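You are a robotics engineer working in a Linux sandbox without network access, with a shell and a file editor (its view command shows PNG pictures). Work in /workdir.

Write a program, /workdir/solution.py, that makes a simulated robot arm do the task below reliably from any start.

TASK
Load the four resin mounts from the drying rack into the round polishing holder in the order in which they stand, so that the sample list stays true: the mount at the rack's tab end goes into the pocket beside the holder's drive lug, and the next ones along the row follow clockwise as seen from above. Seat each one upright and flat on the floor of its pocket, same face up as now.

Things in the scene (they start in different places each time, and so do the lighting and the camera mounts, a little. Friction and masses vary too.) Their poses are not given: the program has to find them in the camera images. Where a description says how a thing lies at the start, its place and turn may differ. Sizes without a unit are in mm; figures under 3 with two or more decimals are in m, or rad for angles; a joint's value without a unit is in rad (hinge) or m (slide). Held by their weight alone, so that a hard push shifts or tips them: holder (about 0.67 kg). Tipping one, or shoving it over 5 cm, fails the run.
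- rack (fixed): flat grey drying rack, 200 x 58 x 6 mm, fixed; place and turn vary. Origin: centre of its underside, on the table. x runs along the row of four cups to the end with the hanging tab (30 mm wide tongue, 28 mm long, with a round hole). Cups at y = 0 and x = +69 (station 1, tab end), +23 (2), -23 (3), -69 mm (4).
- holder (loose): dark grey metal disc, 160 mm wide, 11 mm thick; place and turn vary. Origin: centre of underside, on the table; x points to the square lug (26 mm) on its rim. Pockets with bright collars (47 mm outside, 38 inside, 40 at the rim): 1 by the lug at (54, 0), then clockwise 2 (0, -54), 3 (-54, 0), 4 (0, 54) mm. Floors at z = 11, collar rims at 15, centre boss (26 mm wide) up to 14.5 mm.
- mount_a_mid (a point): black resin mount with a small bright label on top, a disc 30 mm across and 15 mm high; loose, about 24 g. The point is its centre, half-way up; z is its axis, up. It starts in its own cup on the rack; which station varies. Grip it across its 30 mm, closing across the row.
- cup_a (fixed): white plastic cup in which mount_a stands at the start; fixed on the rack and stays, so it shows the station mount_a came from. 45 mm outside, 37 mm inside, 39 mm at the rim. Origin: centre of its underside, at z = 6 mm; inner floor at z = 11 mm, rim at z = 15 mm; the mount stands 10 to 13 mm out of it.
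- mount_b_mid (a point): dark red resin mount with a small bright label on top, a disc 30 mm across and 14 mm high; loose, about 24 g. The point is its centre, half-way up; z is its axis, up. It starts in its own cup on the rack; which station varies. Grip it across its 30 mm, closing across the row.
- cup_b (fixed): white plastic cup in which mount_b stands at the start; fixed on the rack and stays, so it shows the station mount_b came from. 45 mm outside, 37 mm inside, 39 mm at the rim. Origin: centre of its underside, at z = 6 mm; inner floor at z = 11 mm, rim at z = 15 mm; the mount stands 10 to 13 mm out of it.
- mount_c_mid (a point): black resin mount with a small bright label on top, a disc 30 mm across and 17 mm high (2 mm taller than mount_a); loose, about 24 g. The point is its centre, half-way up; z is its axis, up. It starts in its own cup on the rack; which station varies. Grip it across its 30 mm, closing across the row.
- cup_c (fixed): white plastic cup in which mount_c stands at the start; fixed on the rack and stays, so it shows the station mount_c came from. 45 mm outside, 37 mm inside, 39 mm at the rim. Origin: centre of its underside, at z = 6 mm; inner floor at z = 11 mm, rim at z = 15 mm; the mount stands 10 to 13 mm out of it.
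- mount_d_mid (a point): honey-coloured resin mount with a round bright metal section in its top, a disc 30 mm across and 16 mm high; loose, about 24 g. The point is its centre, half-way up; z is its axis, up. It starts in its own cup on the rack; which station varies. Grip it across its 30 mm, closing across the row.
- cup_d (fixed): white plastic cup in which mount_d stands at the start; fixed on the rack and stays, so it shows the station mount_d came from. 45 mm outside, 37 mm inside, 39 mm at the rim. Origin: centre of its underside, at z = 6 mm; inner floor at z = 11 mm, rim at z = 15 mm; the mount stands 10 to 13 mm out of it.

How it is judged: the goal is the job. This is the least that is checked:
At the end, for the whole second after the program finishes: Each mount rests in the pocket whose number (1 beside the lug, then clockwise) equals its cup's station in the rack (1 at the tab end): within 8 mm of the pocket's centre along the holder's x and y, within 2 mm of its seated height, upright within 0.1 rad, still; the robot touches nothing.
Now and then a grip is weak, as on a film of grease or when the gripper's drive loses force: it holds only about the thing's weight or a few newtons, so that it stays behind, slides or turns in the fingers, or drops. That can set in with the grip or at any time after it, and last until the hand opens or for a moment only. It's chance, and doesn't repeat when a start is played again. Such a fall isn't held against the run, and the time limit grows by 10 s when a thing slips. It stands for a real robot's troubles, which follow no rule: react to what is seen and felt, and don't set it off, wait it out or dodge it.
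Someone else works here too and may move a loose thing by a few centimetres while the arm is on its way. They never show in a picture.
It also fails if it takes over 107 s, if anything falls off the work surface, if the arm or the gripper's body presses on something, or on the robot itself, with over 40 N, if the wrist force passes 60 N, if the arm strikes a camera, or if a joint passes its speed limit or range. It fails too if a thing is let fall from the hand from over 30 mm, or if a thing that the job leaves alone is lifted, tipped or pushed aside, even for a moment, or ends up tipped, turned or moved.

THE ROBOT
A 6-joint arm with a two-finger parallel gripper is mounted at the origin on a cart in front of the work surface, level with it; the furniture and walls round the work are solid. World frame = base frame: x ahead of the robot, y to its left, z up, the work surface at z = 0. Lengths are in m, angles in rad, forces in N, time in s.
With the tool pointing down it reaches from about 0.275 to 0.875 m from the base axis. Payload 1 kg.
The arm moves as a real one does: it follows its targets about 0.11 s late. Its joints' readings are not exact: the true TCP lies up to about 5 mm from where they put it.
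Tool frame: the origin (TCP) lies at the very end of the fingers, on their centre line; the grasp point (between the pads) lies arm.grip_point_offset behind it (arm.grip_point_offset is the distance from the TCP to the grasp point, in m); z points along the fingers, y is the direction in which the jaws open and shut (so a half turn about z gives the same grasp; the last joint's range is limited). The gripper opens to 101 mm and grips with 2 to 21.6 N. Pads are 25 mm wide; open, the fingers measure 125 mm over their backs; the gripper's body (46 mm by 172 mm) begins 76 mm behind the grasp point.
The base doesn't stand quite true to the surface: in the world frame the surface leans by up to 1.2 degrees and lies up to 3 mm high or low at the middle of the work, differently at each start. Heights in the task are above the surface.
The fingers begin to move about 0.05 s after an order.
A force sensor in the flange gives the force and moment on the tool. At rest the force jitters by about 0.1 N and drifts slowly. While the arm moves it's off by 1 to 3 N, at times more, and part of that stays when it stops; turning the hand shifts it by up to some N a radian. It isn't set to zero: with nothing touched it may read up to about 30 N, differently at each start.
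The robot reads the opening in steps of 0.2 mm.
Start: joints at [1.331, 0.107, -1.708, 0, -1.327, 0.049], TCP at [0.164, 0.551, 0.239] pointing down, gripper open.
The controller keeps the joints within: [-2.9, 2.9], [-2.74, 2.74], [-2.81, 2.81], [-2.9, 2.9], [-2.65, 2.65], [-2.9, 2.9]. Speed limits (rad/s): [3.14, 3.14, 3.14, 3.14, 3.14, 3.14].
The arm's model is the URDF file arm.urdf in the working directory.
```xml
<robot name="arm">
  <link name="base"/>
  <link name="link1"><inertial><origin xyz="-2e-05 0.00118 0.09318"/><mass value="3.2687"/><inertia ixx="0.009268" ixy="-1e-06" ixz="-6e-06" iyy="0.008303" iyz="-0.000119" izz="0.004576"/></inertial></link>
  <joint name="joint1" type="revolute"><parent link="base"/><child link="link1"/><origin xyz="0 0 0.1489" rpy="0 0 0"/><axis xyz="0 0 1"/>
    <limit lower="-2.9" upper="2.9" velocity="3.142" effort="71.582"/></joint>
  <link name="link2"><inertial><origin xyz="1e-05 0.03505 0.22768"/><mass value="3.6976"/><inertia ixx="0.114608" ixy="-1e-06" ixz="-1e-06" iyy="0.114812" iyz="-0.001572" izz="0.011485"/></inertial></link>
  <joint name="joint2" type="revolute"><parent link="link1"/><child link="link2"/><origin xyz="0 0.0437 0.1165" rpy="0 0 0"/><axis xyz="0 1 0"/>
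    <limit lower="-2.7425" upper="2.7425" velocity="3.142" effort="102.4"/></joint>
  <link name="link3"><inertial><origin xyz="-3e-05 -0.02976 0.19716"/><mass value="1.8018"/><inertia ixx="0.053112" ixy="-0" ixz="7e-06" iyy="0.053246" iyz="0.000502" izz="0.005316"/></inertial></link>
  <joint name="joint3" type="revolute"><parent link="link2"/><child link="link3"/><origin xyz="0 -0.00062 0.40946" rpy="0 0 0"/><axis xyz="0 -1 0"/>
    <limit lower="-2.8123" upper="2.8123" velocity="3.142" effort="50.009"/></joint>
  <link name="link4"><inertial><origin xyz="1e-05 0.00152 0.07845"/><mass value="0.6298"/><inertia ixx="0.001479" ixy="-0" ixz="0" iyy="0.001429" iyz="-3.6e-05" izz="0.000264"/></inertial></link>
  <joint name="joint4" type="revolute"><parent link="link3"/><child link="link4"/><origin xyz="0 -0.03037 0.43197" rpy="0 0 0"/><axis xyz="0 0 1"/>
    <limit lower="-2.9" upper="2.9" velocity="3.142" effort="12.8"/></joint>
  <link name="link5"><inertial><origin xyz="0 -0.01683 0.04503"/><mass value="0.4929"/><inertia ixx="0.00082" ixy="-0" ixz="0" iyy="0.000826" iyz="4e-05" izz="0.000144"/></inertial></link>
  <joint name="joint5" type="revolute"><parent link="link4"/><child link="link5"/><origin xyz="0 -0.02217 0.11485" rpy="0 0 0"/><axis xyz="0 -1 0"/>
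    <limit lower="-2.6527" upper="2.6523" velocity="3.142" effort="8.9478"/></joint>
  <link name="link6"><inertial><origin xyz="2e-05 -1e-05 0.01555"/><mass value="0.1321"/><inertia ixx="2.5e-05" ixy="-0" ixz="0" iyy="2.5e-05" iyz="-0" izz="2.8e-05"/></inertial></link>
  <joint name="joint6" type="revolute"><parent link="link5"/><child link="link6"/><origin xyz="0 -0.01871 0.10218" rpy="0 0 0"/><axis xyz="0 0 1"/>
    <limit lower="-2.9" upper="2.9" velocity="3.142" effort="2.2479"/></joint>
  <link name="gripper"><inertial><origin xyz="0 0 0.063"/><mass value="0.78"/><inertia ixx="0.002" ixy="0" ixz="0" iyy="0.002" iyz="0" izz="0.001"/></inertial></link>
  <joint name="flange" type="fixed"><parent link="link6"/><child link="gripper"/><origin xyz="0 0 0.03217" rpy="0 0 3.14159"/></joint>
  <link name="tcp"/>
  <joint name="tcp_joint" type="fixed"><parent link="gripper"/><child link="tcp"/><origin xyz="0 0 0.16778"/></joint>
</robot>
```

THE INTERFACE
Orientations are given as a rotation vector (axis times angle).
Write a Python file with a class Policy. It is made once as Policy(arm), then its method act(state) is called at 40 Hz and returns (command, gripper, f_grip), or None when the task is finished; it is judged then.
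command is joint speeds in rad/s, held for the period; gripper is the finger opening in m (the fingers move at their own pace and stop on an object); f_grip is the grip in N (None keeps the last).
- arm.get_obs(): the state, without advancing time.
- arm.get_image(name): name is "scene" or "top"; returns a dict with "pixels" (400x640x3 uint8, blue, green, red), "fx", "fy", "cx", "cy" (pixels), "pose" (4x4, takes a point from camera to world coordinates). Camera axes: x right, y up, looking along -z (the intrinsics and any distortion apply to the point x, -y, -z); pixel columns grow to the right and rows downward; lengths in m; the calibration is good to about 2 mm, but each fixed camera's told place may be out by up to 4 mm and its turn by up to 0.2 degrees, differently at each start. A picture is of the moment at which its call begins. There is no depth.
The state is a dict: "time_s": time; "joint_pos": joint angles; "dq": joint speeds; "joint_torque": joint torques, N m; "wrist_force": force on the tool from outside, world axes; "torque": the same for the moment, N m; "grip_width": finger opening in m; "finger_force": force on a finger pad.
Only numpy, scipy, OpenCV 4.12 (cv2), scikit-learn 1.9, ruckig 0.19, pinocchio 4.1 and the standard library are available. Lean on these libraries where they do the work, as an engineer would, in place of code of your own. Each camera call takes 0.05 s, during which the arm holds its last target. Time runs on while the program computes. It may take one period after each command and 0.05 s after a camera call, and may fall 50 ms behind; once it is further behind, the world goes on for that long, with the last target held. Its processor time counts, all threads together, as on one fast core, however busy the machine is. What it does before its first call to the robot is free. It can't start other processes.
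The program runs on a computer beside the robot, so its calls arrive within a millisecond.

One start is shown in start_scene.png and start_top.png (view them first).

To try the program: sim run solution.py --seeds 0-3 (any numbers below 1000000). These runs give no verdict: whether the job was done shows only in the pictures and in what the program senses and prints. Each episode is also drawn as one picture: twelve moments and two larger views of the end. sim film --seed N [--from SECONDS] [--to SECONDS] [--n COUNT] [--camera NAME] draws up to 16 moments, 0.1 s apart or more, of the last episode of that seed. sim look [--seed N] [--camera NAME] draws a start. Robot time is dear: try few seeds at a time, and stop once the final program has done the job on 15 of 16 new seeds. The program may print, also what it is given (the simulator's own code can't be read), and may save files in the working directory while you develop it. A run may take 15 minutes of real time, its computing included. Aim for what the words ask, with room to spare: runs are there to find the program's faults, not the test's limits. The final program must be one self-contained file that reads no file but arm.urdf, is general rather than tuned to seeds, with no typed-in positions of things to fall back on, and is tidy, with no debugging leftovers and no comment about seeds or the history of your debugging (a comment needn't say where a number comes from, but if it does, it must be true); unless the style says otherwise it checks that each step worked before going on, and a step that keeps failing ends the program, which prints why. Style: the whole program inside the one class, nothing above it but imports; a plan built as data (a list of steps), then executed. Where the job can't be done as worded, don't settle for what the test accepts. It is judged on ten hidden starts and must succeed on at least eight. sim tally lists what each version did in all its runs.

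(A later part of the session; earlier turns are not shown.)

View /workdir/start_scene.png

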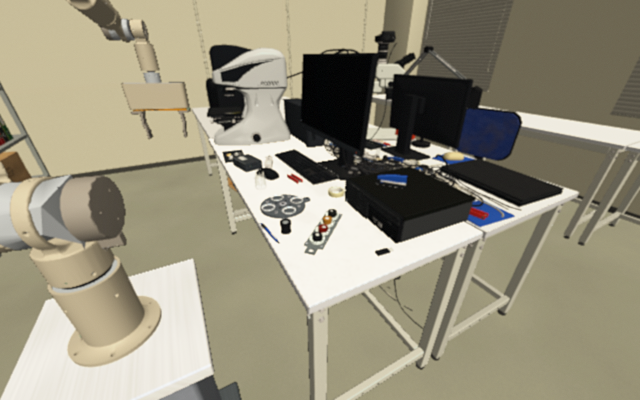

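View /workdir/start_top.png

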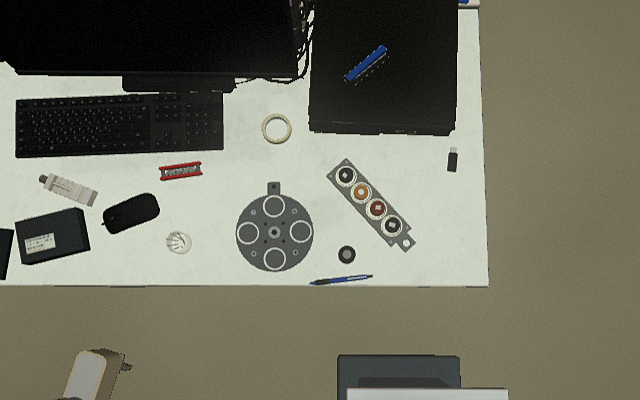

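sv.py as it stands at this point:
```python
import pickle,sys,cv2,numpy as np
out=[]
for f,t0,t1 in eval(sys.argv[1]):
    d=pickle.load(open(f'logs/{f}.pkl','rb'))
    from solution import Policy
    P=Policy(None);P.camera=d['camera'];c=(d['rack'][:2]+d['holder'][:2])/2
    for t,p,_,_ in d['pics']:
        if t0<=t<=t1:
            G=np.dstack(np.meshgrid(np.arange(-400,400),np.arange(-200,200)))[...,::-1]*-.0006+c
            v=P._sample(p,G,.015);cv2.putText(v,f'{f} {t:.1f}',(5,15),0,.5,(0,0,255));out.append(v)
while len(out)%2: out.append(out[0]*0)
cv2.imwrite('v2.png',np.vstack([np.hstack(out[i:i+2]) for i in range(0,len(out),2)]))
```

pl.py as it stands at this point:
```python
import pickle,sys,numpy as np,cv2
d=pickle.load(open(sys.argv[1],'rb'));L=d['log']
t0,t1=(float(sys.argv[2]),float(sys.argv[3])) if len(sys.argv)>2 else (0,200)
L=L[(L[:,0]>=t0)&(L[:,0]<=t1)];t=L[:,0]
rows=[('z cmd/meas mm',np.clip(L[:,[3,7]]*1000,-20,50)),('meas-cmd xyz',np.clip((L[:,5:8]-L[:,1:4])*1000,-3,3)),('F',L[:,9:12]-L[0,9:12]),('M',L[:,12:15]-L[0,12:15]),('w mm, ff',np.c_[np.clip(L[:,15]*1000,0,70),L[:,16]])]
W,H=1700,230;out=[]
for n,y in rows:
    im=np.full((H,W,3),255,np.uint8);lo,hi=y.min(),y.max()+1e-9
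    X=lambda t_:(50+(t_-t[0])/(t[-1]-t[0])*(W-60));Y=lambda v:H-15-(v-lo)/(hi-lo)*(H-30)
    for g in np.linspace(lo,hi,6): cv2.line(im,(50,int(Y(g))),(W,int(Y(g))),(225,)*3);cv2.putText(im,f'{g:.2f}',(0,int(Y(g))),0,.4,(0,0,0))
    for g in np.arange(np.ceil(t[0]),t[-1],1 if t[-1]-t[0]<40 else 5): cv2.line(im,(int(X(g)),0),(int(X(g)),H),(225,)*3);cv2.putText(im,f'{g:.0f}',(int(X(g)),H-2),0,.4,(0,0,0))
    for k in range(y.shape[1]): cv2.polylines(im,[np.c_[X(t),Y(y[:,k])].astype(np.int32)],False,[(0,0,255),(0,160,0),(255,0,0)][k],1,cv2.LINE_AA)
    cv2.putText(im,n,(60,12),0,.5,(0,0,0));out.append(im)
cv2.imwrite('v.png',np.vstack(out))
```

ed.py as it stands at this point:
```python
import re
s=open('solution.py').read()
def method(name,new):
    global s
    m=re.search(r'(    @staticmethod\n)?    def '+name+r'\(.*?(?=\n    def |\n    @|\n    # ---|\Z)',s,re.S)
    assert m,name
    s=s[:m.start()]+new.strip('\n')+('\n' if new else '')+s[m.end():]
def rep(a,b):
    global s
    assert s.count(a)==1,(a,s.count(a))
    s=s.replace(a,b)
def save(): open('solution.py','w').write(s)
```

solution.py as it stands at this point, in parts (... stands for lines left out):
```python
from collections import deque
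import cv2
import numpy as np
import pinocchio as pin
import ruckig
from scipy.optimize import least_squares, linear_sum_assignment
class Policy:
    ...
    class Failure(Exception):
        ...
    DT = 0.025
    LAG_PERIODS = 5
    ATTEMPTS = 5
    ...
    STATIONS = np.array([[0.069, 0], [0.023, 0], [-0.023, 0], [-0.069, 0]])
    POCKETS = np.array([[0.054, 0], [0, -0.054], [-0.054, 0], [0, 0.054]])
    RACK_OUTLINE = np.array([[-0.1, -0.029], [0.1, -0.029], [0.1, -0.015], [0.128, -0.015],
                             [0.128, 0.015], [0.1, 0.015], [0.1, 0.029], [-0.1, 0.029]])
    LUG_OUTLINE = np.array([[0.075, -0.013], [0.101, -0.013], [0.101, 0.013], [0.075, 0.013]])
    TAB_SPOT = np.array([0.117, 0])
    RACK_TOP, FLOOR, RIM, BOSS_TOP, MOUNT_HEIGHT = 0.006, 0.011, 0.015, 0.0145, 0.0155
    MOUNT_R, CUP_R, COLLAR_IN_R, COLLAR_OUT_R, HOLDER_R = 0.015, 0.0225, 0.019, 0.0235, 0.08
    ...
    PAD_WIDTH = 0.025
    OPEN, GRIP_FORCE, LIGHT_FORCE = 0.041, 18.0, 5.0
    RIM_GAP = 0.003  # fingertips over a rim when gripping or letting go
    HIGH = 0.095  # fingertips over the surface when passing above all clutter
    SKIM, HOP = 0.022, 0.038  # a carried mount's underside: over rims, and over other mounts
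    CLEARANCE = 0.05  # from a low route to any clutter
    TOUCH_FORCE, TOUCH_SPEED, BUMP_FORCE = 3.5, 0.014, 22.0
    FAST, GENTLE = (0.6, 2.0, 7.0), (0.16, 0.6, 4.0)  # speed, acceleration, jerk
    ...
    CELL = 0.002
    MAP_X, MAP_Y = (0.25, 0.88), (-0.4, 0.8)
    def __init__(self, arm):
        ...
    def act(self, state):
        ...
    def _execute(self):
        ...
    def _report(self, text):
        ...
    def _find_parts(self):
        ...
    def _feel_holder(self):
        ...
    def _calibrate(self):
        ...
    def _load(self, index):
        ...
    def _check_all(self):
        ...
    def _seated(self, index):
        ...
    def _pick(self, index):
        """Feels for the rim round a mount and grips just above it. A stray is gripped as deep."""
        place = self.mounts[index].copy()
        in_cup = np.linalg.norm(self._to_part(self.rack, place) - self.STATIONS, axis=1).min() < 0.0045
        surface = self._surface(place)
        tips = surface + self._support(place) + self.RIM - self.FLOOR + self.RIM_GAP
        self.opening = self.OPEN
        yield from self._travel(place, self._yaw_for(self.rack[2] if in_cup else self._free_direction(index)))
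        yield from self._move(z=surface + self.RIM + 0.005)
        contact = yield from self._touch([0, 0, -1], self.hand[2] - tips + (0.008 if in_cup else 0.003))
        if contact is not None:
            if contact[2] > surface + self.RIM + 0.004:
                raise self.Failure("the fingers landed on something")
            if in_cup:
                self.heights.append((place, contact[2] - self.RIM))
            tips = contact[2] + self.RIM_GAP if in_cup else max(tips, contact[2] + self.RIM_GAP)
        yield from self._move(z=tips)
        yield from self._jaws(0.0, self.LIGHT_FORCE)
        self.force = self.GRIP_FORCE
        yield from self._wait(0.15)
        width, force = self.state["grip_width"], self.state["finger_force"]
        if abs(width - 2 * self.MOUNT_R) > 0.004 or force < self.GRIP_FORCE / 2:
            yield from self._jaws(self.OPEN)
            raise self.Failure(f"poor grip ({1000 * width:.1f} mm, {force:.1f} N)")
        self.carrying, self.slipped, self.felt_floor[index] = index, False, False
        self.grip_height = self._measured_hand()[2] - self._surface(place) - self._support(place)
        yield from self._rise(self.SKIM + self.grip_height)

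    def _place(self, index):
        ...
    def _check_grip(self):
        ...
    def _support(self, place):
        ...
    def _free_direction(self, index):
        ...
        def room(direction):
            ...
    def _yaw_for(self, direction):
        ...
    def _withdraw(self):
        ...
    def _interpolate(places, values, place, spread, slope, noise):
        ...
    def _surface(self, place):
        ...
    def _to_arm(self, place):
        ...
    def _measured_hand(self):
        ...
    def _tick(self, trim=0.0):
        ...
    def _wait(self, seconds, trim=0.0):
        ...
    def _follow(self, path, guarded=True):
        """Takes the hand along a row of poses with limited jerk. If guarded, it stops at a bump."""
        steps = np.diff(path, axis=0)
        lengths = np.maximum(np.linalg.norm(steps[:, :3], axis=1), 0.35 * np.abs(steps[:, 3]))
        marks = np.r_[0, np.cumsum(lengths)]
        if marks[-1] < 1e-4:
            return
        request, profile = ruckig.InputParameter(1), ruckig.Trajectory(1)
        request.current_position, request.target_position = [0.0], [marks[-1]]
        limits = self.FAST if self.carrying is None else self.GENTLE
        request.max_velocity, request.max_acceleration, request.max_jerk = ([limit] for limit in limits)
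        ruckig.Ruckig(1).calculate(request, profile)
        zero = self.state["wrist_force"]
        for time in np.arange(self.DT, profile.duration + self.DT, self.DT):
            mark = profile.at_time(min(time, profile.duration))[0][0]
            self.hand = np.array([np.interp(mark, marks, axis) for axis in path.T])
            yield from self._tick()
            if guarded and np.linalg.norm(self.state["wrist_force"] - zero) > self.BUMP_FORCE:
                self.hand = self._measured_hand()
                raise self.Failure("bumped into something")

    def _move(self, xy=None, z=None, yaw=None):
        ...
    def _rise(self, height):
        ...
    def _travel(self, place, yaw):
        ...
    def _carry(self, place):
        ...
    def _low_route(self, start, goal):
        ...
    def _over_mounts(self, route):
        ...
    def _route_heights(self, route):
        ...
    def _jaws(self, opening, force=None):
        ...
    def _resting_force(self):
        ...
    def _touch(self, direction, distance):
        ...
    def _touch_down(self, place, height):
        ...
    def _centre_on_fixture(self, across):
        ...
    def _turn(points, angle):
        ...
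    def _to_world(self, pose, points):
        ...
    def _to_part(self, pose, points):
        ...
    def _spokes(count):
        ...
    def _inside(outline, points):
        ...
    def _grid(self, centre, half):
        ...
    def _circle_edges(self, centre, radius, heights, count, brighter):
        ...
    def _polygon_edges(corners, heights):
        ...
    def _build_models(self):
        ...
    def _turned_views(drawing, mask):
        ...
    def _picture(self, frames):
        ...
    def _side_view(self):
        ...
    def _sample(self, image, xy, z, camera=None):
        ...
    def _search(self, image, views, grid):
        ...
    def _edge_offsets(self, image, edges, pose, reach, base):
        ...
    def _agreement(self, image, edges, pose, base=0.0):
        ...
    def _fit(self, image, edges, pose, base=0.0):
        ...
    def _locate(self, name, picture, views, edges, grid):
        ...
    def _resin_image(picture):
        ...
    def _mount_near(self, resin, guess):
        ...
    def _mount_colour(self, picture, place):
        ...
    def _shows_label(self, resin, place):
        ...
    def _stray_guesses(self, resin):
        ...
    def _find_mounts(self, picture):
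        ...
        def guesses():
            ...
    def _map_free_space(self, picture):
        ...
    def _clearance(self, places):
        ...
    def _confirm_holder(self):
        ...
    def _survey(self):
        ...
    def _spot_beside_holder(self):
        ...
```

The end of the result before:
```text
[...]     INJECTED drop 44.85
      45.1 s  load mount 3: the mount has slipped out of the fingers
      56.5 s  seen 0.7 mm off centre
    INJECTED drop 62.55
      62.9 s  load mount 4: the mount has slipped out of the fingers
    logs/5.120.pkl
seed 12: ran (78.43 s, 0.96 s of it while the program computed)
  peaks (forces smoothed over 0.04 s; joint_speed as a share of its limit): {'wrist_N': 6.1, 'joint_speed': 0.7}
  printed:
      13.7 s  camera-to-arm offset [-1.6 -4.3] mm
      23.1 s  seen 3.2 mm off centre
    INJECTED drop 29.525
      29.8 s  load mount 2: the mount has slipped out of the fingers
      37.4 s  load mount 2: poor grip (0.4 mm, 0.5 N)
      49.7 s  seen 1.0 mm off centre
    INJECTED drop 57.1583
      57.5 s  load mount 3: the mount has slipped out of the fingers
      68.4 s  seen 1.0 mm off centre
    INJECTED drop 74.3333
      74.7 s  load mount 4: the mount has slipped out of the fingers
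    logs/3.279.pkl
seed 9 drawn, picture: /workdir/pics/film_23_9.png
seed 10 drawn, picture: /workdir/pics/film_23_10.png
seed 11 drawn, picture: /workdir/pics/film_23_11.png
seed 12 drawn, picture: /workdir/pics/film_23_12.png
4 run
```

```bash
cd /workdir; python3 sv.py "[('3.279',30,41),('3.279',76.7,99),('2.441',67,99),('5.120',64.8,99)]"; python3 -c "
import pickle,numpy as np
np.set_printoptions(linewidth=200,suppress=True,precision=2)
for f in ('3.279','5.120','3.281'):
  d=pickle.load(open(f'logs/{f}.pkl','rb'));L=d['log'];v=np.diff(L[:,17:23],axis=0)/np.diff(L[:,0])[:,None];i=np.abs(v).max(1).argmax();print(f,L[i,0],v[i],np.abs(L[:,17:23]).max(0));print(L[i-12:i+3,:5]*[1,1e3,1e3,1e3,1])
"; python3 pl.py logs/3.279.pkl 14 38
```

View /workdir/v2.png

View /workdir/v.png

```text
3.279 50.7583 [-0.49  0.49  0.34 -0.    0.14 -2.19] [1.33 0.52 2.51 0.   1.33 1.79]
[[ 50.46 277.45 155.09  97.35  -0.85]
 [ 50.48 281.81 153.29  97.36  -0.81]
 [ 50.51 286.36 151.4   97.36  -0.77]
 [ 50.53 291.07 149.46  97.37  -0.73]
 [ 50.56 295.9  147.46  97.38  -0.69]
 [ 50.58 300.83 145.42  97.38  -0.65]
 [ 50.61 305.81 143.36  97.39  -0.61]
 [ 50.63 310.8  141.29  97.4   -0.56]
 [ 50.66 315.8  139.23  97.41  -0.52]
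 [ 50.68 320.79 137.16  97.41  -0.48]
 [ 50.71 325.79 135.1   97.42  -0.44]
 [ 50.73 330.78 133.03  97.43  -0.39]
 [ 50.76 335.77 130.97  97.44  -0.35]
 [ 50.78 340.77 128.9   97.44  -0.31]
 [ 50.81 345.76 126.83  97.45  -0.26]]
5.120 30.625 [-0.71  1.22  1.   -0.    0.21 -2.19] [1.33 0.57 2.51 0.01 1.33 1.39]
[[ 30.32 285.58 162.    93.08   0.7 ]
 [ 30.35 294.12 160.84  93.06   0.72]
 [ 30.38 303.5  159.57  93.05   0.75]
 [ 30.4  313.61 158.2   93.04   0.78]
 [ 30.43 324.35 156.75  93.02   0.82]
 [ 30.45 335.62 155.22  93.01   0.85]
 [ 30.48 347.33 153.63  92.99   0.89]
 [ 30.5  359.38 152.    92.97   0.93]
 [ 30.52 371.66 150.34  92.96   0.97]
 [ 30.55 384.07 148.66  92.94   1.  ]
 [ 30.57 396.52 146.97  92.92   1.04]
 [ 30.6  408.9  145.3   92.91   1.08]
 [ 30.62 421.12 143.64  92.89   1.12]
 [ 30.65 433.08 142.02  92.87   1.16]
 [ 30.68 444.67 140.45  92.86   1.19]]
3.281 50.8917 [-0.29  0.64  0.48 -0.    0.16 -1.98] [1.33 0.52 2.51 0.   1.33 1.65]
[[ 50.59 286.85 158.95  95.57  -0.76]
 [ 50.62 291.73 159.21  95.56  -0.72]
 [ 50.64 296.83 159.48  95.56  -0.68]
 [ 50.67 302.11 159.77  95.55  -0.64]
 [ 50.69 307.53 160.05  95.54  -0.6 ]
 [ 50.72 313.05 160.35  95.53  -0.56]
 [ 50.74 318.63 160.64  95.52  -0.52]
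 [ 50.77 324.22 160.94  95.51  -0.47]
 [ 50.79 329.82 161.24  95.5   -0.43]
 [ 50.82 335.42 161.54  95.49  -0.39]
 [ 50.84 341.01 161.84  95.48  -0.34]
 [ 50.87 346.61 162.13  95.47  -0.3 ]
 [ 50.89 352.21 162.43  95.46  -0.26]
 [ 50.92 357.8  162.73  95.45  -0.22]
 [ 50.94 363.4  163.03  95.44  -0.17]]
```

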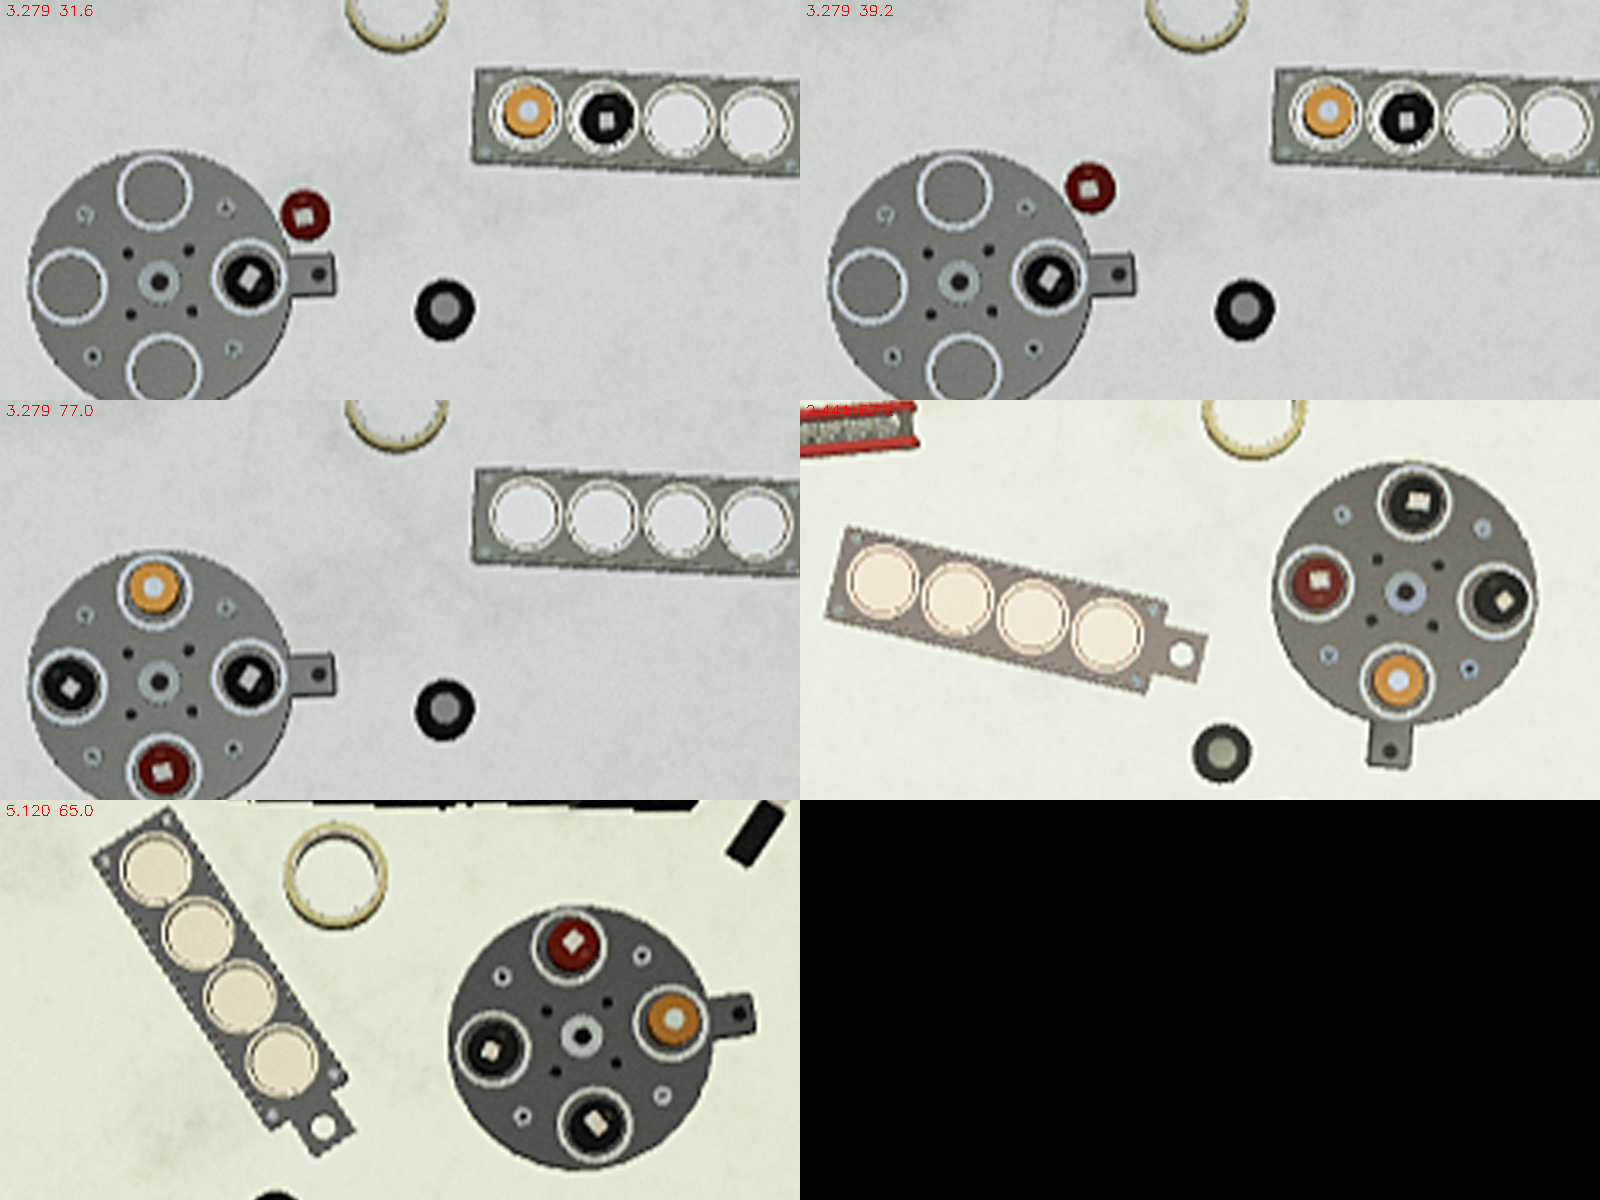

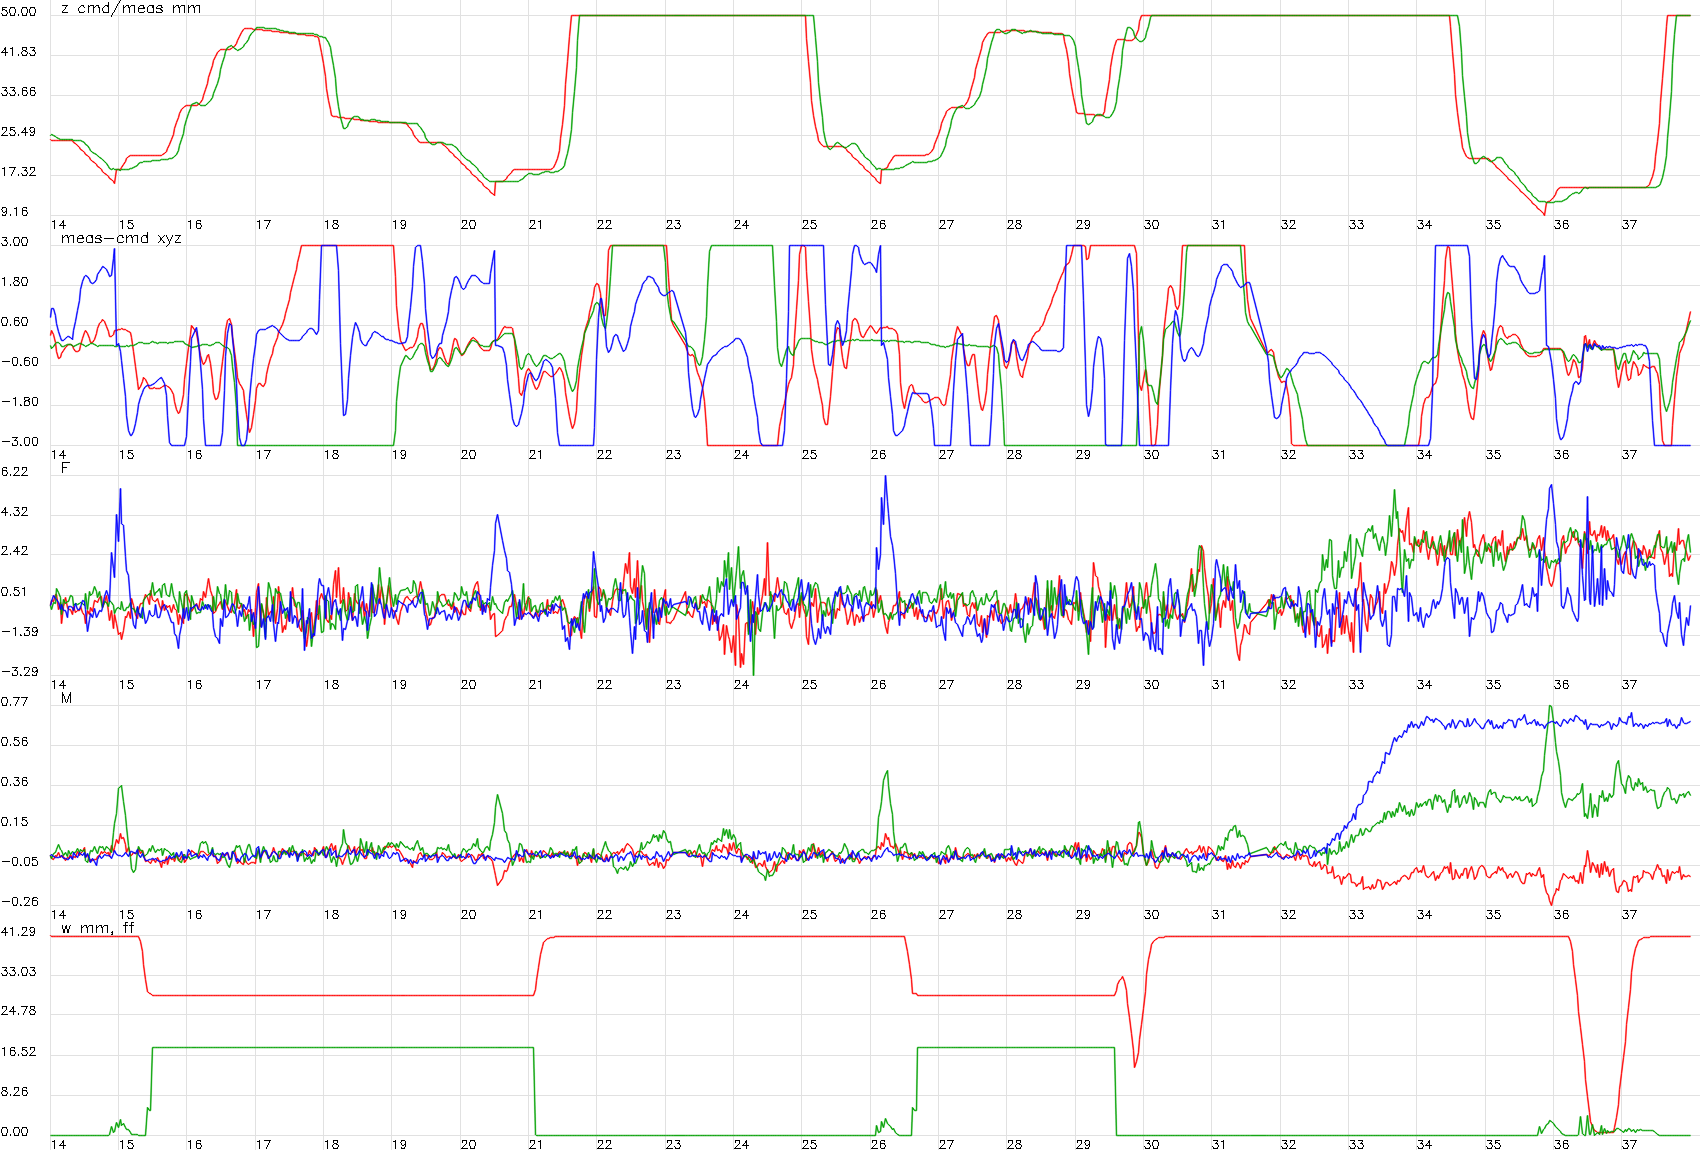

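```bash
cd /workdir; cat > e6.py <<'E'
import ed,re
from ed import method,rep
rep("max(tips, contact[2] + self.RIM_GAP)","max(tips, contact[2] + self.RIM_GAP / 2)")
rep("0.35 * np.abs","0.4 * np.abs")
ed.s=re.sub(r'\n{3,}(?=    )','\n\n',ed.s)
ed.save()
E
python3 e6.py; cat solution.py; awk 'length>115' solution.py
```

```text
from collections import deque

import cv2
import numpy as np
import pinocchio as pin
import ruckig
from scipy.optimize import least_squares, linear_sum_assignment


class Policy:
    """Moves four resin mounts from a drying rack into a polishing holder, keeping their order.

    The top camera finds the parts. Touching the fixed rack ties the camera's coordinates to the
    arm's. Each mount is then carried low, lowered until it is felt to stand on its pocket's floor,
    and checked in a new picture.

    "Seen" places are the camera's, on a surface taken to be z = 0. A part's pose is (x, y, turn).
    The hand's pose is (x, y, z, yaw), fingers down, with the jaws closing across the yaw direction.
    Methods that move the robot are generators which yield one command per control period.
    """

    class Failure(Exception):
        """An attempt at a step that did not work."""

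    DT = 0.025
    LAG_PERIODS = 5
    ATTEMPTS = 5

    # The parts (m). Cups and pockets have their floors and rims at the same heights.
    STATIONS = np.array([[0.069, 0], [0.023, 0], [-0.023, 0], [-0.069, 0]])
    POCKETS = np.array([[0.054, 0], [0, -0.054], [-0.054, 0], [0, 0.054]])
    RACK_OUTLINE = np.array([[-0.1, -0.029], [0.1, -0.029], [0.1, -0.015], [0.128, -0.015],
                             [0.128, 0.015], [0.1, 0.015], [0.1, 0.029], [-0.1, 0.029]])
    LUG_OUTLINE = np.array([[0.075, -0.013], [0.101, -0.013], [0.101, 0.013], [0.075, 0.013]])
    TAB_SPOT = np.array([0.117, 0])
    RACK_TOP, FLOOR, RIM, BOSS_TOP, MOUNT_HEIGHT = 0.006, 0.011, 0.015, 0.0145, 0.0155
    MOUNT_R, CUP_R, COLLAR_IN_R, COLLAR_OUT_R, HOLDER_R = 0.015, 0.0225, 0.019, 0.0235, 0.08

    # The hand (m, N).
    PAD_WIDTH = 0.025
    OPEN, GRIP_FORCE, LIGHT_FORCE = 0.041, 18.0, 5.0
    RIM_GAP = 0.003  # fingertips over a rim when gripping or letting go
    HIGH = 0.095  # fingertips over the surface when passing above all clutter
    SKIM, HOP = 0.022, 0.038  # a carried mount's underside: over rims, and over other mounts
    CLEARANCE = 0.05  # from a low route to any clutter
    TOUCH_FORCE, TOUCH_SPEED, BUMP_FORCE = 3.5, 0.014, 22.0
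    FAST, GENTLE = (0.6, 2.0, 7.0), (0.16, 0.6, 4.0)  # speed, acceleration, jerk

    # The top picture is redrawn on level planes with cells of this size (m), over the arm's reach.
    CELL = 0.002
    MAP_X, MAP_Y = (0.25, 0.88), (-0.4, 0.8)

    def __init__(self, arm):
        self.arm = arm
        self.model = pin.buildModelFromUrdf("arm.urdf")
        self.data = self.model.createData()
        self.tcp = self.model.getFrameId("tcp")
        self._build_models()
        self.carrying = None
        self.surveyed = False
        self.heights = []  # (seen place, height of the surface that the arm felt there)
        self.matches = []  # (seen place, the same place as the arm found it)
        self.plan = [("find the parts", self._find_parts, ()),
                     ("feel the holder's height", self._feel_holder, ()),
                     ("calibrate on the rack", self._calibrate, ()),
                     *[(f"load mount {i + 1}", self._load, (i,)) for i in range(4)],
                     ("check the holder", self._check_all, ())]
        self.commands = self._execute()

    def act(self, state):
        self.state = state
        return next(self.commands, None)

    # ------------------------------------------------------------------ the plan

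    def _execute(self):
        self.joints = self.state["joint_pos"].copy()
        self.sent = deque(maxlen=self.LAG_PERIODS)
        self.hand = self._measured_hand()
        self.opening, self.force = self.state["grip_width"], self.LIGHT_FORCE
        for name, step, arguments in self.plan:
            for _ in range(self.ATTEMPTS):
                try:
                    yield from step(*arguments)
                    self._report(f"{name}: done")
                    break
                except self.Failure as failure:
                    self._report(f"{name}: {failure}")
                    yield from self._withdraw()
            else:
                self._report(f"stopping: could not {name} in {self.ATTEMPTS} attempts")
                return

    def _report(self, text):
        print(f"{self.state['time_s']:6.1f} s  {text}")

    def _find_parts(self):
        yield from self._wait(0.05)
        self.first_picture = picture = self._picture(4)
        self.side_view = self._side_view()
        self.rack = self._locate("rack", picture, self.rack_views, self.rack_edges, self.map)
        self.holder = self._locate("holder", picture, self.holder_views, self.holder_edges, self.map)
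        resin = self._resin_image(picture)
        found = [self._mount_near(resin, cup) for cup in self._to_world(self.rack, self.STATIONS)]
        if any(place is None for place in found):
            raise self.Failure("a cup shows no mount")
        self.mounts = np.array(found)
        self.colours = np.array([self._mount_colour(picture, place) for place in found])
        self.face_up, self.felt_floor = [True] * 4, [False] * 4
        self.bearing = np.arctan2(*(self.rack + self.holder)[1::-1])
        self.free_space = self._map_free_space(picture)
        self.surveyed = True

    def _feel_holder(self):
        """Learns the surface's height under the holder, so that floors can be told from rims."""
        yield from self._survey()
        spot = self.holder[:2]
        self.opening = 0.0
        yield from self._travel(spot, self._yaw_for(self.rack[2]))
        yield from self._wait(1.0, trim=3.0)
        self._confirm_holder()
        contact = yield from self._touch_down(spot, self.BOSS_TOP)
        self._confirm_holder()
        self.heights.append((spot, contact - self.BOSS_TOP))

    def _calibrate(self):
        """Finds the first cup with the fingers: its height, then along the row, then across it."""
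        along, across = self._turn(np.eye(2), self.rack[2])
        tab, cup = self._to_world(self.rack, [self.TAB_SPOT, self.STATIONS[0]])
        self.opening = 0.0
        yield from self._travel(tab, self._yaw_for(self.rack[2]))
        surface = (yield from self._touch_down(tab, self.RACK_TOP)) - self.RACK_TOP
        yield from self._move(z=surface + self.RACK_TOP + 0.004)

        contact = yield from self._touch(np.r_[-along, 0], 0.03)
        if contact is None:
            raise self.Failure("did not feel the first cup")
        centre = contact[:2] - along * (self.CUP_R + self.PAD_WIDTH / 2)
        yield from self._move(xy=contact[:2] + 0.003 * along)

        yield from self._jaws(2 * self.CUP_R + 0.022)
        yield from self._move(xy=centre)
        yield from self._centre_on_fixture(across)
        centre += across * ((self._measured_hand()[:2] - centre) @ across)
        yield from self._jaws(2 * self.CUP_R + 0.006)
        yield from self._move(z=surface + self.RIM + 0.005)
        error = centre - self._to_arm(cup)
        if np.linalg.norm(error) > 0.018:
            raise self.Failure("the cup was felt too far from where it was seen")
        self.heights.append((tab, surface))
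        self.matches.append((cup, centre))
        self._report(f"camera-to-arm offset {np.round(1000 * error, 1)} mm")

    def _load(self, index):
        """Takes a mount from wherever it lies to its pocket, and sees that it got there."""
        yield from self._survey()
        if self.carrying is None:
            if not self.face_up[index]:
                raise self.Failure("the mount lies face down")
            if self._seated(index):
                return
            yield from self._pick(index)
        holder = self.holder
        released = yield from self._place(index)
        yield from self._survey()
        if not self._seated(index):
            raise self.Failure("the mount is not seen standing in its pocket")
        in_holder = self._to_part(self.holder, self.mounts[index])
        place = self._to_world(holder, in_holder)
        if self.felt_floor[index] and np.linalg.norm(released - self._to_arm(place)) < 0.008:
            self.matches.append((place, released))
        self._report(f"seen {1000 * np.linalg.norm(in_holder - self.POCKETS[index]):.1f} mm off centre")

    def _check_all(self):
        self.surveyed = False
        for index in range(4):
            yield from self._load(index)
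        if not all(self._seated(index) for index in range(4)):
            raise self.Failure("a mount has left its pocket")

    def _seated(self, index):
        """Whether a mount is seen in its pocket. Near the collar it could be perched on the rim,
        so there it only counts if the floor was felt under it."""
        pocket = self._to_world(self.holder, self.POCKETS[index])
        allowed = 0.0045 if self.felt_floor[index] else 0.0028
        return self.face_up[index] and np.linalg.norm(self.mounts[index] - pocket) < allowed

    # ------------------------------------------------------------------ handling a mount

    def _pick(self, index):
        """Feels for the rim round a mount and grips just above it. A stray is gripped as deep."""
        place = self.mounts[index].copy()
        in_cup = np.linalg.norm(self._to_part(self.rack, place) - self.STATIONS, axis=1).min() < 0.0045
        surface = self._surface(place)
        tips = surface + self._support(place) + self.RIM - self.FLOOR + self.RIM_GAP
        self.opening = self.OPEN
        yield from self._travel(place, self._yaw_for(self.rack[2] if in_cup else self._free_direction(index)))
        yield from self._move(z=surface + self.RIM + 0.005)
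        contact = yield from self._touch([0, 0, -1], self.hand[2] - tips + (0.008 if in_cup else 0.003))
        if contact is not None:
            if contact[2] > surface + self.RIM + 0.004:
                raise self.Failure("the fingers landed on something")
            if in_cup:
                self.heights.append((place, contact[2] - self.RIM))
            tips = contact[2] + self.RIM_GAP if in_cup else max(tips, contact[2] + self.RIM_GAP / 2)
        yield from self._move(z=tips)
        yield from self._jaws(0.0, self.LIGHT_FORCE)
        self.force = self.GRIP_FORCE
        yield from self._wait(0.15)
        width, force = self.state["grip_width"], self.state["finger_force"]
        if abs(width - 2 * self.MOUNT_R) > 0.004 or force < self.GRIP_FORCE / 2:
            yield from self._jaws(self.OPEN)
            raise self.Failure(f"poor grip ({1000 * width:.1f} mm, {force:.1f} N)")
        self.carrying, self.slipped, self.felt_floor[index] = index, False, False
        self.grip_height = self._measured_hand()[2] - self._surface(place) - self._support(place)
        yield from self._rise(self.SKIM + self.grip_height)

    def _place(self, index):
        """Seats the held mount and lets go. Gives the hand's place at that moment.

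        A mount that stops short of the floor is tried a little to each side, unless it is known to
        have slid in the fingers, which makes it stop short anyway.
        """
        pocket = self._to_world(self.holder, self.POCKETS[index])
        self._confirm_holder()
        yield from self._carry(pocket)
        self._confirm_holder()
        aim, surface = self._to_arm(pocket), self._surface(pocket)
        seated, depth = surface + self.FLOOR + self.grip_height, self.RIM - self.FLOOR
        above = seated + depth + 0.003
        for shift in [np.zeros(2), *(0.004 * self._spokes(6)), np.zeros(2)]:
            yield from self._move(z=above)
            yield from self._move(xy=aim + shift)
            contact = yield from self._touch([0, 0, -1], above - seated + 0.009)
            self._confirm_holder()
            if contact is None:
                raise self.Failure("felt no floor under the mount")
            on_floor = contact[2] < seated + 0.4 * depth
            if on_floor or self.slipped:
                break
            self._report(f"the mount stopped {1000 * (contact[2] - seated):.1f} mm high")
            above = contact[2] + depth + 0.002
        yield from self._move(z=max(contact[2] + 0.0015, surface + self.RIM + self.RIM_GAP))
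        yield from self._wait(0.15)
        released = self._measured_hand()[:2]
        self.carrying, self.surveyed = None, False
        self.mounts[index], self.felt_floor[index] = pocket, on_floor and not self.slipped
        yield from self._jaws(self.OPEN)
        return released

    def _check_grip(self):
        """Notes when the held mount may have slid in the fingers, and fails when it is gone."""
        if self.carrying is None:
            return
        if self.state["finger_force"] < self.GRIP_FORCE / 2 and not self.slipped:
            self.slipped = True
            self._report("the grip has weakened")
        if self.state["grip_width"] < 2 * self.MOUNT_R - 0.008:
            self.mounts[self.carrying] = self._measured_hand()[:2]
            self.carrying, self.opening = None, self.OPEN
            raise self.Failure("the mount has slipped out of the fingers")

    def _support(self, place):
        """The height of what lies under a seen place."""
        on_rack = self._to_part(self.rack, place)
        if (np.linalg.norm(place - self.holder[:2]) < self.HOLDER_R
                or self._inside(self.LUG_OUTLINE, self._to_part(self.holder, place)) > 0
                or np.linalg.norm(on_rack - self.STATIONS, axis=1).min() < self.CUP_R):
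            return self.FLOOR
        return self.RACK_TOP if self._inside(self.RACK_OUTLINE, on_rack) > 0 else 0.0

    def _free_direction(self, index):
        """The grasp direction that best keeps the fingers off mounts, clutter and higher ground."""
        place, others = self.mounts[index], np.delete(self.mounts, index, axis=0)
        corners = np.array([[x, y] for x in (-0.015, 0, 0.015) for y in (-0.035, -0.02, 0.02, 0.035)])

        def room(direction):
            fingers = self._to_world(np.r_[place, direction], corners)
            to_mounts = np.linalg.norm(fingers[:, None] - others, axis=2).min() - self.MOUNT_R
            step_up = np.maximum([self._support(p) - self._support(place) for p in fingers], 0)
            return min(to_mounts, self._clearance(fingers).min(), 0.008) - step_up.max() - step_up.mean()

        return max(self.rack[2] + np.radians(sorted(range(-80, 91, 10), key=abs)), key=room)

    def _yaw_for(self, direction):
        """Of the two equal grasps, the one that keeps the last joint nearer its middle."""
        return self.bearing + (direction - self.bearing + np.pi / 2) % np.pi - np.pi / 2

    def _withdraw(self):
        """Gets clear after a failed attempt, so that the next one starts with a new look."""
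        self.surveyed = False
        if self.carrying is not None:
            try:
                yield from self._rise(self.HOP + self.grip_height)
                return
            except self.Failure as failure:
                self._report(failure)
        yield from self._rise(self.HIGH)

    # ------------------------------------------------------------------ from camera to arm
< truncated lines 301-518 >
...loat32)
        depths = [cv2.pointPolygonTest(contour, tuple(p), True) for p in points.reshape(-1, 2) * 1000]
        return np.reshape(depths, points.shape[:-1]) / 1000

    def _grid(self, centre, half):
        """Seen places, one cell apart, on a square round a centre."""
        steps = np.arange(-round(half / self.CELL), round(half / self.CELL) + 1) * self.CELL
        return np.dstack(np.meshgrid(steps, steps)) + centre

    # ------------------------------------------------------------------ models of the parts' looks

    def _circle_edges(self, centre, radius, heights, count, brighter):
        """Edge points as rows: x, y, the normal towards the brighter side (+1: outside), and the
        heights of the wall's foot and top."""
        spokes = self._spokes(count)
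        return np.c_[centre + radius * spokes, brighter * spokes, np.tile(heights, (count, 1))]

    @staticmethod
    def _polygon_edges(corners, heights):
        rows = []
        for a, b in zip(corners, np.roll(corners, -1, axis=0)):
            length = np.linalg.norm(b - a)
            along = (b - a) / length
            rows += [[*(a + s * along), along[1], -along[0], *heights]
                     for s in np.arange(0.004, length - 0.003, 0.004)]
        return np.array(rows)

    def _build_models(self):
        """Edge models for exact fits, and rough drawings at every turn for the search."""
        self.map = np.dstack(np.meshgrid(np.arange(*self.MAP_X, self.CELL), np.arange(*self.MAP_Y, self.CELL)))
        rim = (self.RIM, self.RIM)
        self.mount_edges = self._circle_edges(0, self.MOUNT_R, (0, self.MOUNT_HEIGHT), 32, 1)
        self.rack_edges = np.vstack(
            [self._polygon_edges(self.RACK_OUTLINE, (0, self.RACK_TOP))]
            + [self._circle_edges(c, self.CUP_R, rim, 24, -1) for c in self.STATIONS])
        self.holder_edges = np.vstack(
            [self._circle_edges(0, self.HOLDER_R, (0, self.FLOOR), 64, 1)]
            + [self._circle_edges(c, r, rim, 28, side) for c in self.POCKETS
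               for r, side in ((self.COLLAR_IN_R, 1), (self.COLLAR_OUT_R, -1))])

        grid = self._grid(0, 0.14)
        distance = lambda centres: np.linalg.norm(grid[:, :, None] - centres, axis=3).min(axis=2)
        depth, to_cup = self._inside(self.RACK_OUTLINE, grid), distance(self.STATIONS)
        rack = np.select([to_cup < self.MOUNT_R, to_cup < self.CUP_R, depth > 0], [0.2, 0.9, 0.5], 1.0)
        self.rack_views = self._turned_views(rack, depth > -0.01)
        depth = np.maximum(self.HOLDER_R - distance(np.zeros((1, 2))), self._inside(self.LUG_OUTLINE, grid))
        to_pocket = distance(self.POCKETS)
        collar = (to_pocket > self.COLLAR_IN_R) & (to_pocket < self.COLLAR_OUT_R)
        holder = np.select([collar, depth > 0], [0.9, 0.45], 1.0)
        self.holder_views = self._turned_views(holder, (depth > -0.01) & (to_pocket > 0.018))

    @staticmethod
    def _turned_views(drawing, mask):
        """Half-size copies of a drawing and its mask, every five degrees."""
        size = len(drawing)
        layers = cv2.GaussianBlur(np.dstack([drawing, mask]).astype(np.float32), (0, 0), 1)
        views = []
        for degrees in range(0, 360, 5):
            matrix = cv2.getRotationMatrix2D((size // 2, size // 2), -degrees, 1)
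            view = cv2.warpAffine(layers, matrix, (size, size))[::2, ::2]
            views.append((np.radians(degrees), view[..., 0].copy(), (view[..., 1] > 0.5).astype(np.float32)))
        return views

    # ------------------------------------------------------------------ vision

    def _picture(self, frames):
        shots = [self.arm.get_image("top") for _ in range(frames)]
        self.camera = shots[0]
        return sum(shot["pixels"].astype(np.float32) for shot in shots) / frames

    def _side_view(self):
        shot = self.arm.get_image("scene")
        return cv2.cvtColor(shot["pixels"], cv2.COLOR_BGR2GRAY).astype(np.float32), shot

    def _sample(self, image, xy, z, camera=None):
        """The image's values at a 2-D array of seen places at height z."""
        cam = camera or self.camera
        points = np.dstack([xy, np.broadcast_to(z, xy.shape[:2])])
        local = (points - cam["pose"][:3, 3]) @ cam["pose"][:3, :3]
        u = cam["cx"] - cam["fx"] * local[..., 0] / local[..., 2]
        v = cam["cy"] + cam["fy"] * local[..., 1] / local[..., 2]
        return cv2.remap(image, u.astype(np.float32), v.astype(np.float32), cv2.INTER_CUBIC,
                         borderMode=cv2.BORDER_REPLICATE)

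    def _search(self, image, views, grid):
        """The pose at which a part's drawing best matches the image within a grid."""
        plan = cv2.GaussianBlur(self._sample(image, grid, self.FLOOR), (0, 0), 1)[::2, ::2] / 255
        best = (-np.inf, None)
        for angle, drawing, mask in views:
            scores = cv2.matchTemplate(plan, drawing, cv2.TM_CCOEFF_NORMED, mask=mask)
            _, score, _, (col, row) = cv2.minMaxLoc(np.nan_to_num(scores, posinf=0, neginf=0))
            if score > best[0]:
                half = len(drawing) // 2
                best = (score, np.r_[grid[2 * (row + half), 2 * (col + half)], angle])
        return best[1]

    def _edge_offsets(self, image, edges, pose, reach, base):
        """Where the image's edges lie along the model's normals, and which were found at all."""
        points, normals = self._to_world(pose, edges[:, :2]), self._turn(edges[:, 2:4], pose[2])
        facing = np.sum(normals * (self.camera["pose"][:2, 3] - points), axis=1) > 0
        z = base + np.where(facing, edges[:, 4], edges[:, 5])
        steps = np.arange(-reach - 0.001, reach + 0.0011, 0.00025)
        profiles = self._sample(image, points[:, None] + steps[:, None] * normals[:, None], z[:, None])
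        rise = profiles[:, 8:] - profiles[:, :-8]
        peak = rise.argmax(axis=1)
        found = (peak > 0) & (peak < rise.shape[1] - 1) & (rise.max(axis=1) > 10)
        return points, normals, steps[4:-4][peak], found

    def _agreement(self, image, edges, pose, base=0.0):
        """The share of a model's edge points that the image bears out."""
        _, _, offsets, found = self._edge_offsets(image, edges, pose, 0.003, base)
        return np.mean(found & (np.abs(offsets) < 0.0016))

    def _fit(self, image, edges, pose, base=0.0):
        """Refines a pose on the image's edges. Also gives the agreement."""
        pose = np.array(pose, float)
        for reach in (0.005, 0.004, 0.003, 0.002):
            points, normals, offsets, found = self._edge_offsets(image, edges, pose, reach, base)
            arms = points - pose[:2]
            slopes = np.c_[normals, arms[:, 0] * normals[:, 1] - arms[:, 1] * normals[:, 0]][found]
            slopes, offsets = np.vstack([slopes, 0.01 * np.eye(3)]), np.r_[offsets[found], 0, 0, 0]
            pose += least_squares(lambda d: slopes @ d - 1000 * offsets, np.zeros(3),
                                  jac=lambda d: slopes.copy(), loss="soft_l1", f_scale=0.6).x / 1000
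        return pose, self._agreement(image, edges, pose, base)

    def _locate(self, name, picture, views, edges, grid):
        grey = cv2.cvtColor(picture, cv2.COLOR_BGR2GRAY)
        pose, agreement = self._fit(grey, edges, self._search(grey, views, grid))
        if agreement < 0.55:
            raise self.Failure(f"cannot make out the {name}")
        return pose

    @staticmethod
    def _resin_image(picture):
        """An image in which black, red and honey are all darker than any grey."""
        blue, red = picture[..., 0], picture[..., 2]
        return blue - 0.5 * np.maximum(red - blue, 0)

    def _mount_near(self, resin, guess):
        """The exact place of a mount within a few mm of a guess, or None."""
        base = self._support(guess)
        if np.linalg.norm(guess - self.holder[:2]) < self.HOLDER_R:
            # The collars' edges would outshine the mount's, so nothing may be brighter than the plate.
            bare = self._to_world(self.holder, self._turn(0.036 * self._spokes(4), np.pi / 4))
            resin = np.minimum(resin, np.median(self._sample(resin, bare[None], self.FLOOR)))
        pose, agreement = self._fit(resin, self.mount_edges, np.r_[guess, 0], base)
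        rings = pose[:2] + np.array([0.0115, 0.0175])[:, None, None] * self._spokes(24)
        inner, outer = self._sample(resin, rings, base + self.MOUNT_HEIGHT / 2)
        return pose[:2] if agreement > 0.6 and np.percentile(outer - inner, 25) > 10 else None

    def _mount_colour(self, picture, place):
        ring = place + 0.0115 * self._spokes(24)[None]
        return np.median(self._sample(picture, ring, self._support(place) + self.MOUNT_HEIGHT)[0], axis=0)

    def _shows_label(self, resin, place):
        top = self._sample(resin, self._grid(place, 0.004), self._support(place) + self.MOUNT_HEIGHT)
        ring = self._sample(resin, place + 0.0115 * self._spokes(24)[None], self._support(place) + self.MOUNT_HEIGHT)
        return top.max() > np.median(ring) + 35

    def _stray_guesses(self, resin):
        """The most mount-like spots among those that have darkened since the first picture."""
        now = self._sample(resin, self.map, self.RIM)
        before = self._sample(self._resin_image(self.first_picture), self.map, self.RIM)
        radii = np.linalg.norm(self._grid(0, 0.022), axis=2)
        inner, outer = ((radii > low) & (radii < high) for low, high in ((0.008, 0.014), (0.017, 0.022)))
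        scores = cv2.filter2D(now, -1, outer / outer.sum() - inner / inner.sum())
        darkening = cv2.filter2D(before - now, -1, inner / inner.sum())
        peaks = (scores == cv2.dilate(scores, np.ones((9, 9)))) & (scores > 10) & (darkening > 12)
        return self.map[peaks][np.argsort(-scores[peaks])[:25]]

    def _find_mounts(self, picture):
        """Finds all four mounts, telling them apart by colour and by where each was last known to be."""
        resin = self._resin_image(picture)

        def guesses():
            yield from self.mounts
            yield from self._to_world(self.holder, self.POCKETS)
            yield from self._to_world(self.rack, self.STATIONS)
            yield from self._stray_guesses(resin)

        found = []
        for guess in guesses():
            place = self._mount_near(resin, guess)
            if place is not None and all(np.linalg.norm(place - other) > 0.02 for other in found):
                found.append(place)
            if len(found) == 4:
                break
        else:
            raise self.Failure(f"only {len(found)} mounts are seen lying flat")
        found = np.array(found)
        colours = np.array([self._mount_colour(picture, place) for place in found])
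        costs = (np.sqrt(np.linalg.norm(self.mounts[:, None] - found, axis=2))
                 + np.linalg.norm(self.colours[:, None] - colours, axis=2) / 200)
        self.mounts = found[linear_sum_assignment(costs)[1]]
        self.face_up = [self._shows_label(resin, place) for place in self.mounts]

    def _map_free_space(self, picture):
        """For each map cell, the distance to the nearest thing that is not table, rack or holder."""
        plan = self._sample(picture, self.map, 0.0)
        grey = cv2.cvtColor(plan, cv2.COLOR_BGR2GRAY)
        to_holder = np.linalg.norm(self.map - self.holder[:2], axis=2)
        table = np.median(plan[(to_holder > self.HOLDER_R + 0.01) & (to_holder < self.HOLDER_R + 0.03)], axis=0)
        unlike_table = np.abs(cv2.blur(plan, (2, 2)) - table).max(axis=2) > 0.25 * table.mean()
        outlined = cv2.morphologyEx(cv2.blur(grey, (2, 2)), cv2.MORPH_BLACKHAT, np.ones((5, 5))) > 0.07 * table.mean()
        on_rack, on_holder = self._to_part(self.rack, self.map), self._to_part(self.holder, self.map)
        parts = ((to_holder < self.HOLDER_R + 0.008)
                 | np.all(np.abs(on_holder - [0.088, 0]) < 0.021, axis=2)
                 | np.all(np.abs(on_rack - [0.014, 0]) < [0.122, 0.037], axis=2))
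        free = parts | ~(unlike_table | outlined)
        return cv2.distanceTransform(free.astype(np.uint8), cv2.DIST_L2, 5) * self.CELL

    def _clearance(self, places):
        cols, rows = np.round((places - self.map[0, 0]) / self.CELL).astype(int).T
        return self.free_space[rows.clip(0, self.map.shape[0] - 1), cols.clip(0, self.map.shape[1] - 1)]

    def _confirm_holder(self):
        """Checks from the side, where the hand hides little of it, that the holder has not been moved."""
        (before, camera), (now, _) = self.side_view, self._side_view()
        patch = self._sample(before, self._grid(self.holder[:2], 0.09), self.FLOOR, camera)[::2, ::2]
        area = self._sample(now, self._grid(self.holder[:2], 0.15), self.FLOOR, camera)[::2, ::2]
        shifted = np.lib.stride_tricks.sliding_window_view(area, patch.shape)
        misfit = np.minimum(np.abs(shifted - patch), 30).mean(axis=(2, 3))
        if misfit[len(misfit) // 2, len(misfit) // 2] > 1.25 * misfit.min():
            raise self.Failure("the holder has been moved")

    def _survey(self):
        """Unless the last look still holds, moves the arm out of the view and finds the loose parts."""
        if self.surveyed:
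            return
        if self.carrying is None:
            eye = self.camera["pose"][:2, 3]
            yield from self._rise(self.HIGH)
            yield from self._move(xy=0.3 * eye / np.linalg.norm(eye))
        else:
            yield from self._carry(self._spot_beside_holder())
        yield from self._wait(0.05)
        picture, side_view = self._picture(2), self._side_view()
        holder, agreement = self._fit(cv2.cvtColor(picture, cv2.COLOR_BGR2GRAY), self.holder_edges, self.holder)
        if agreement < 0.75:
            holder = self._locate("holder", picture, self.holder_views, self.holder_edges,
                                  self._grid(self.holder[:2], 0.24))
        riding = np.linalg.norm(self.mounts - self.holder[:2], axis=1) < self.HOLDER_R
        self.mounts[riding] = self._to_world(holder, self._to_part(self.holder, self.mounts[riding]))
        self.holder, self.side_view = holder, side_view
        if self.carrying is None:
            self._find_mounts(picture)
        self.surveyed = True

    def _spot_beside_holder(self):
        """A free place over the table from which the arm does not hide the holder."""
        bearing = np.arctan2(self.holder[1], self.holder[0])
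        offsets = [[ahead, side] for ahead in np.arange(-0.14, 0.11, 0.02) for side in (-0.22, 0.22)]
        spots = self._to_world(np.r_[self.holder[:2], bearing], offsets)
        room = np.minimum(self._clearance(spots), self.CLEARANCE + 0.02)
        return spots[np.argmax(room - 0.05 * np.linalg.norm(spots - self.hand[:2], axis=1))]
        ring = self._sample(resin, place + 0.0115 * self._spokes(24)[None], self._support(place) + self.MOUNT_HEIGHT)
        outlined = cv2.morphologyEx(cv2.blur(grey, (2, 2)), cv2.MORPH_BLACKHAT, np.ones((5, 5))) > 0.07 * table.mean()
```

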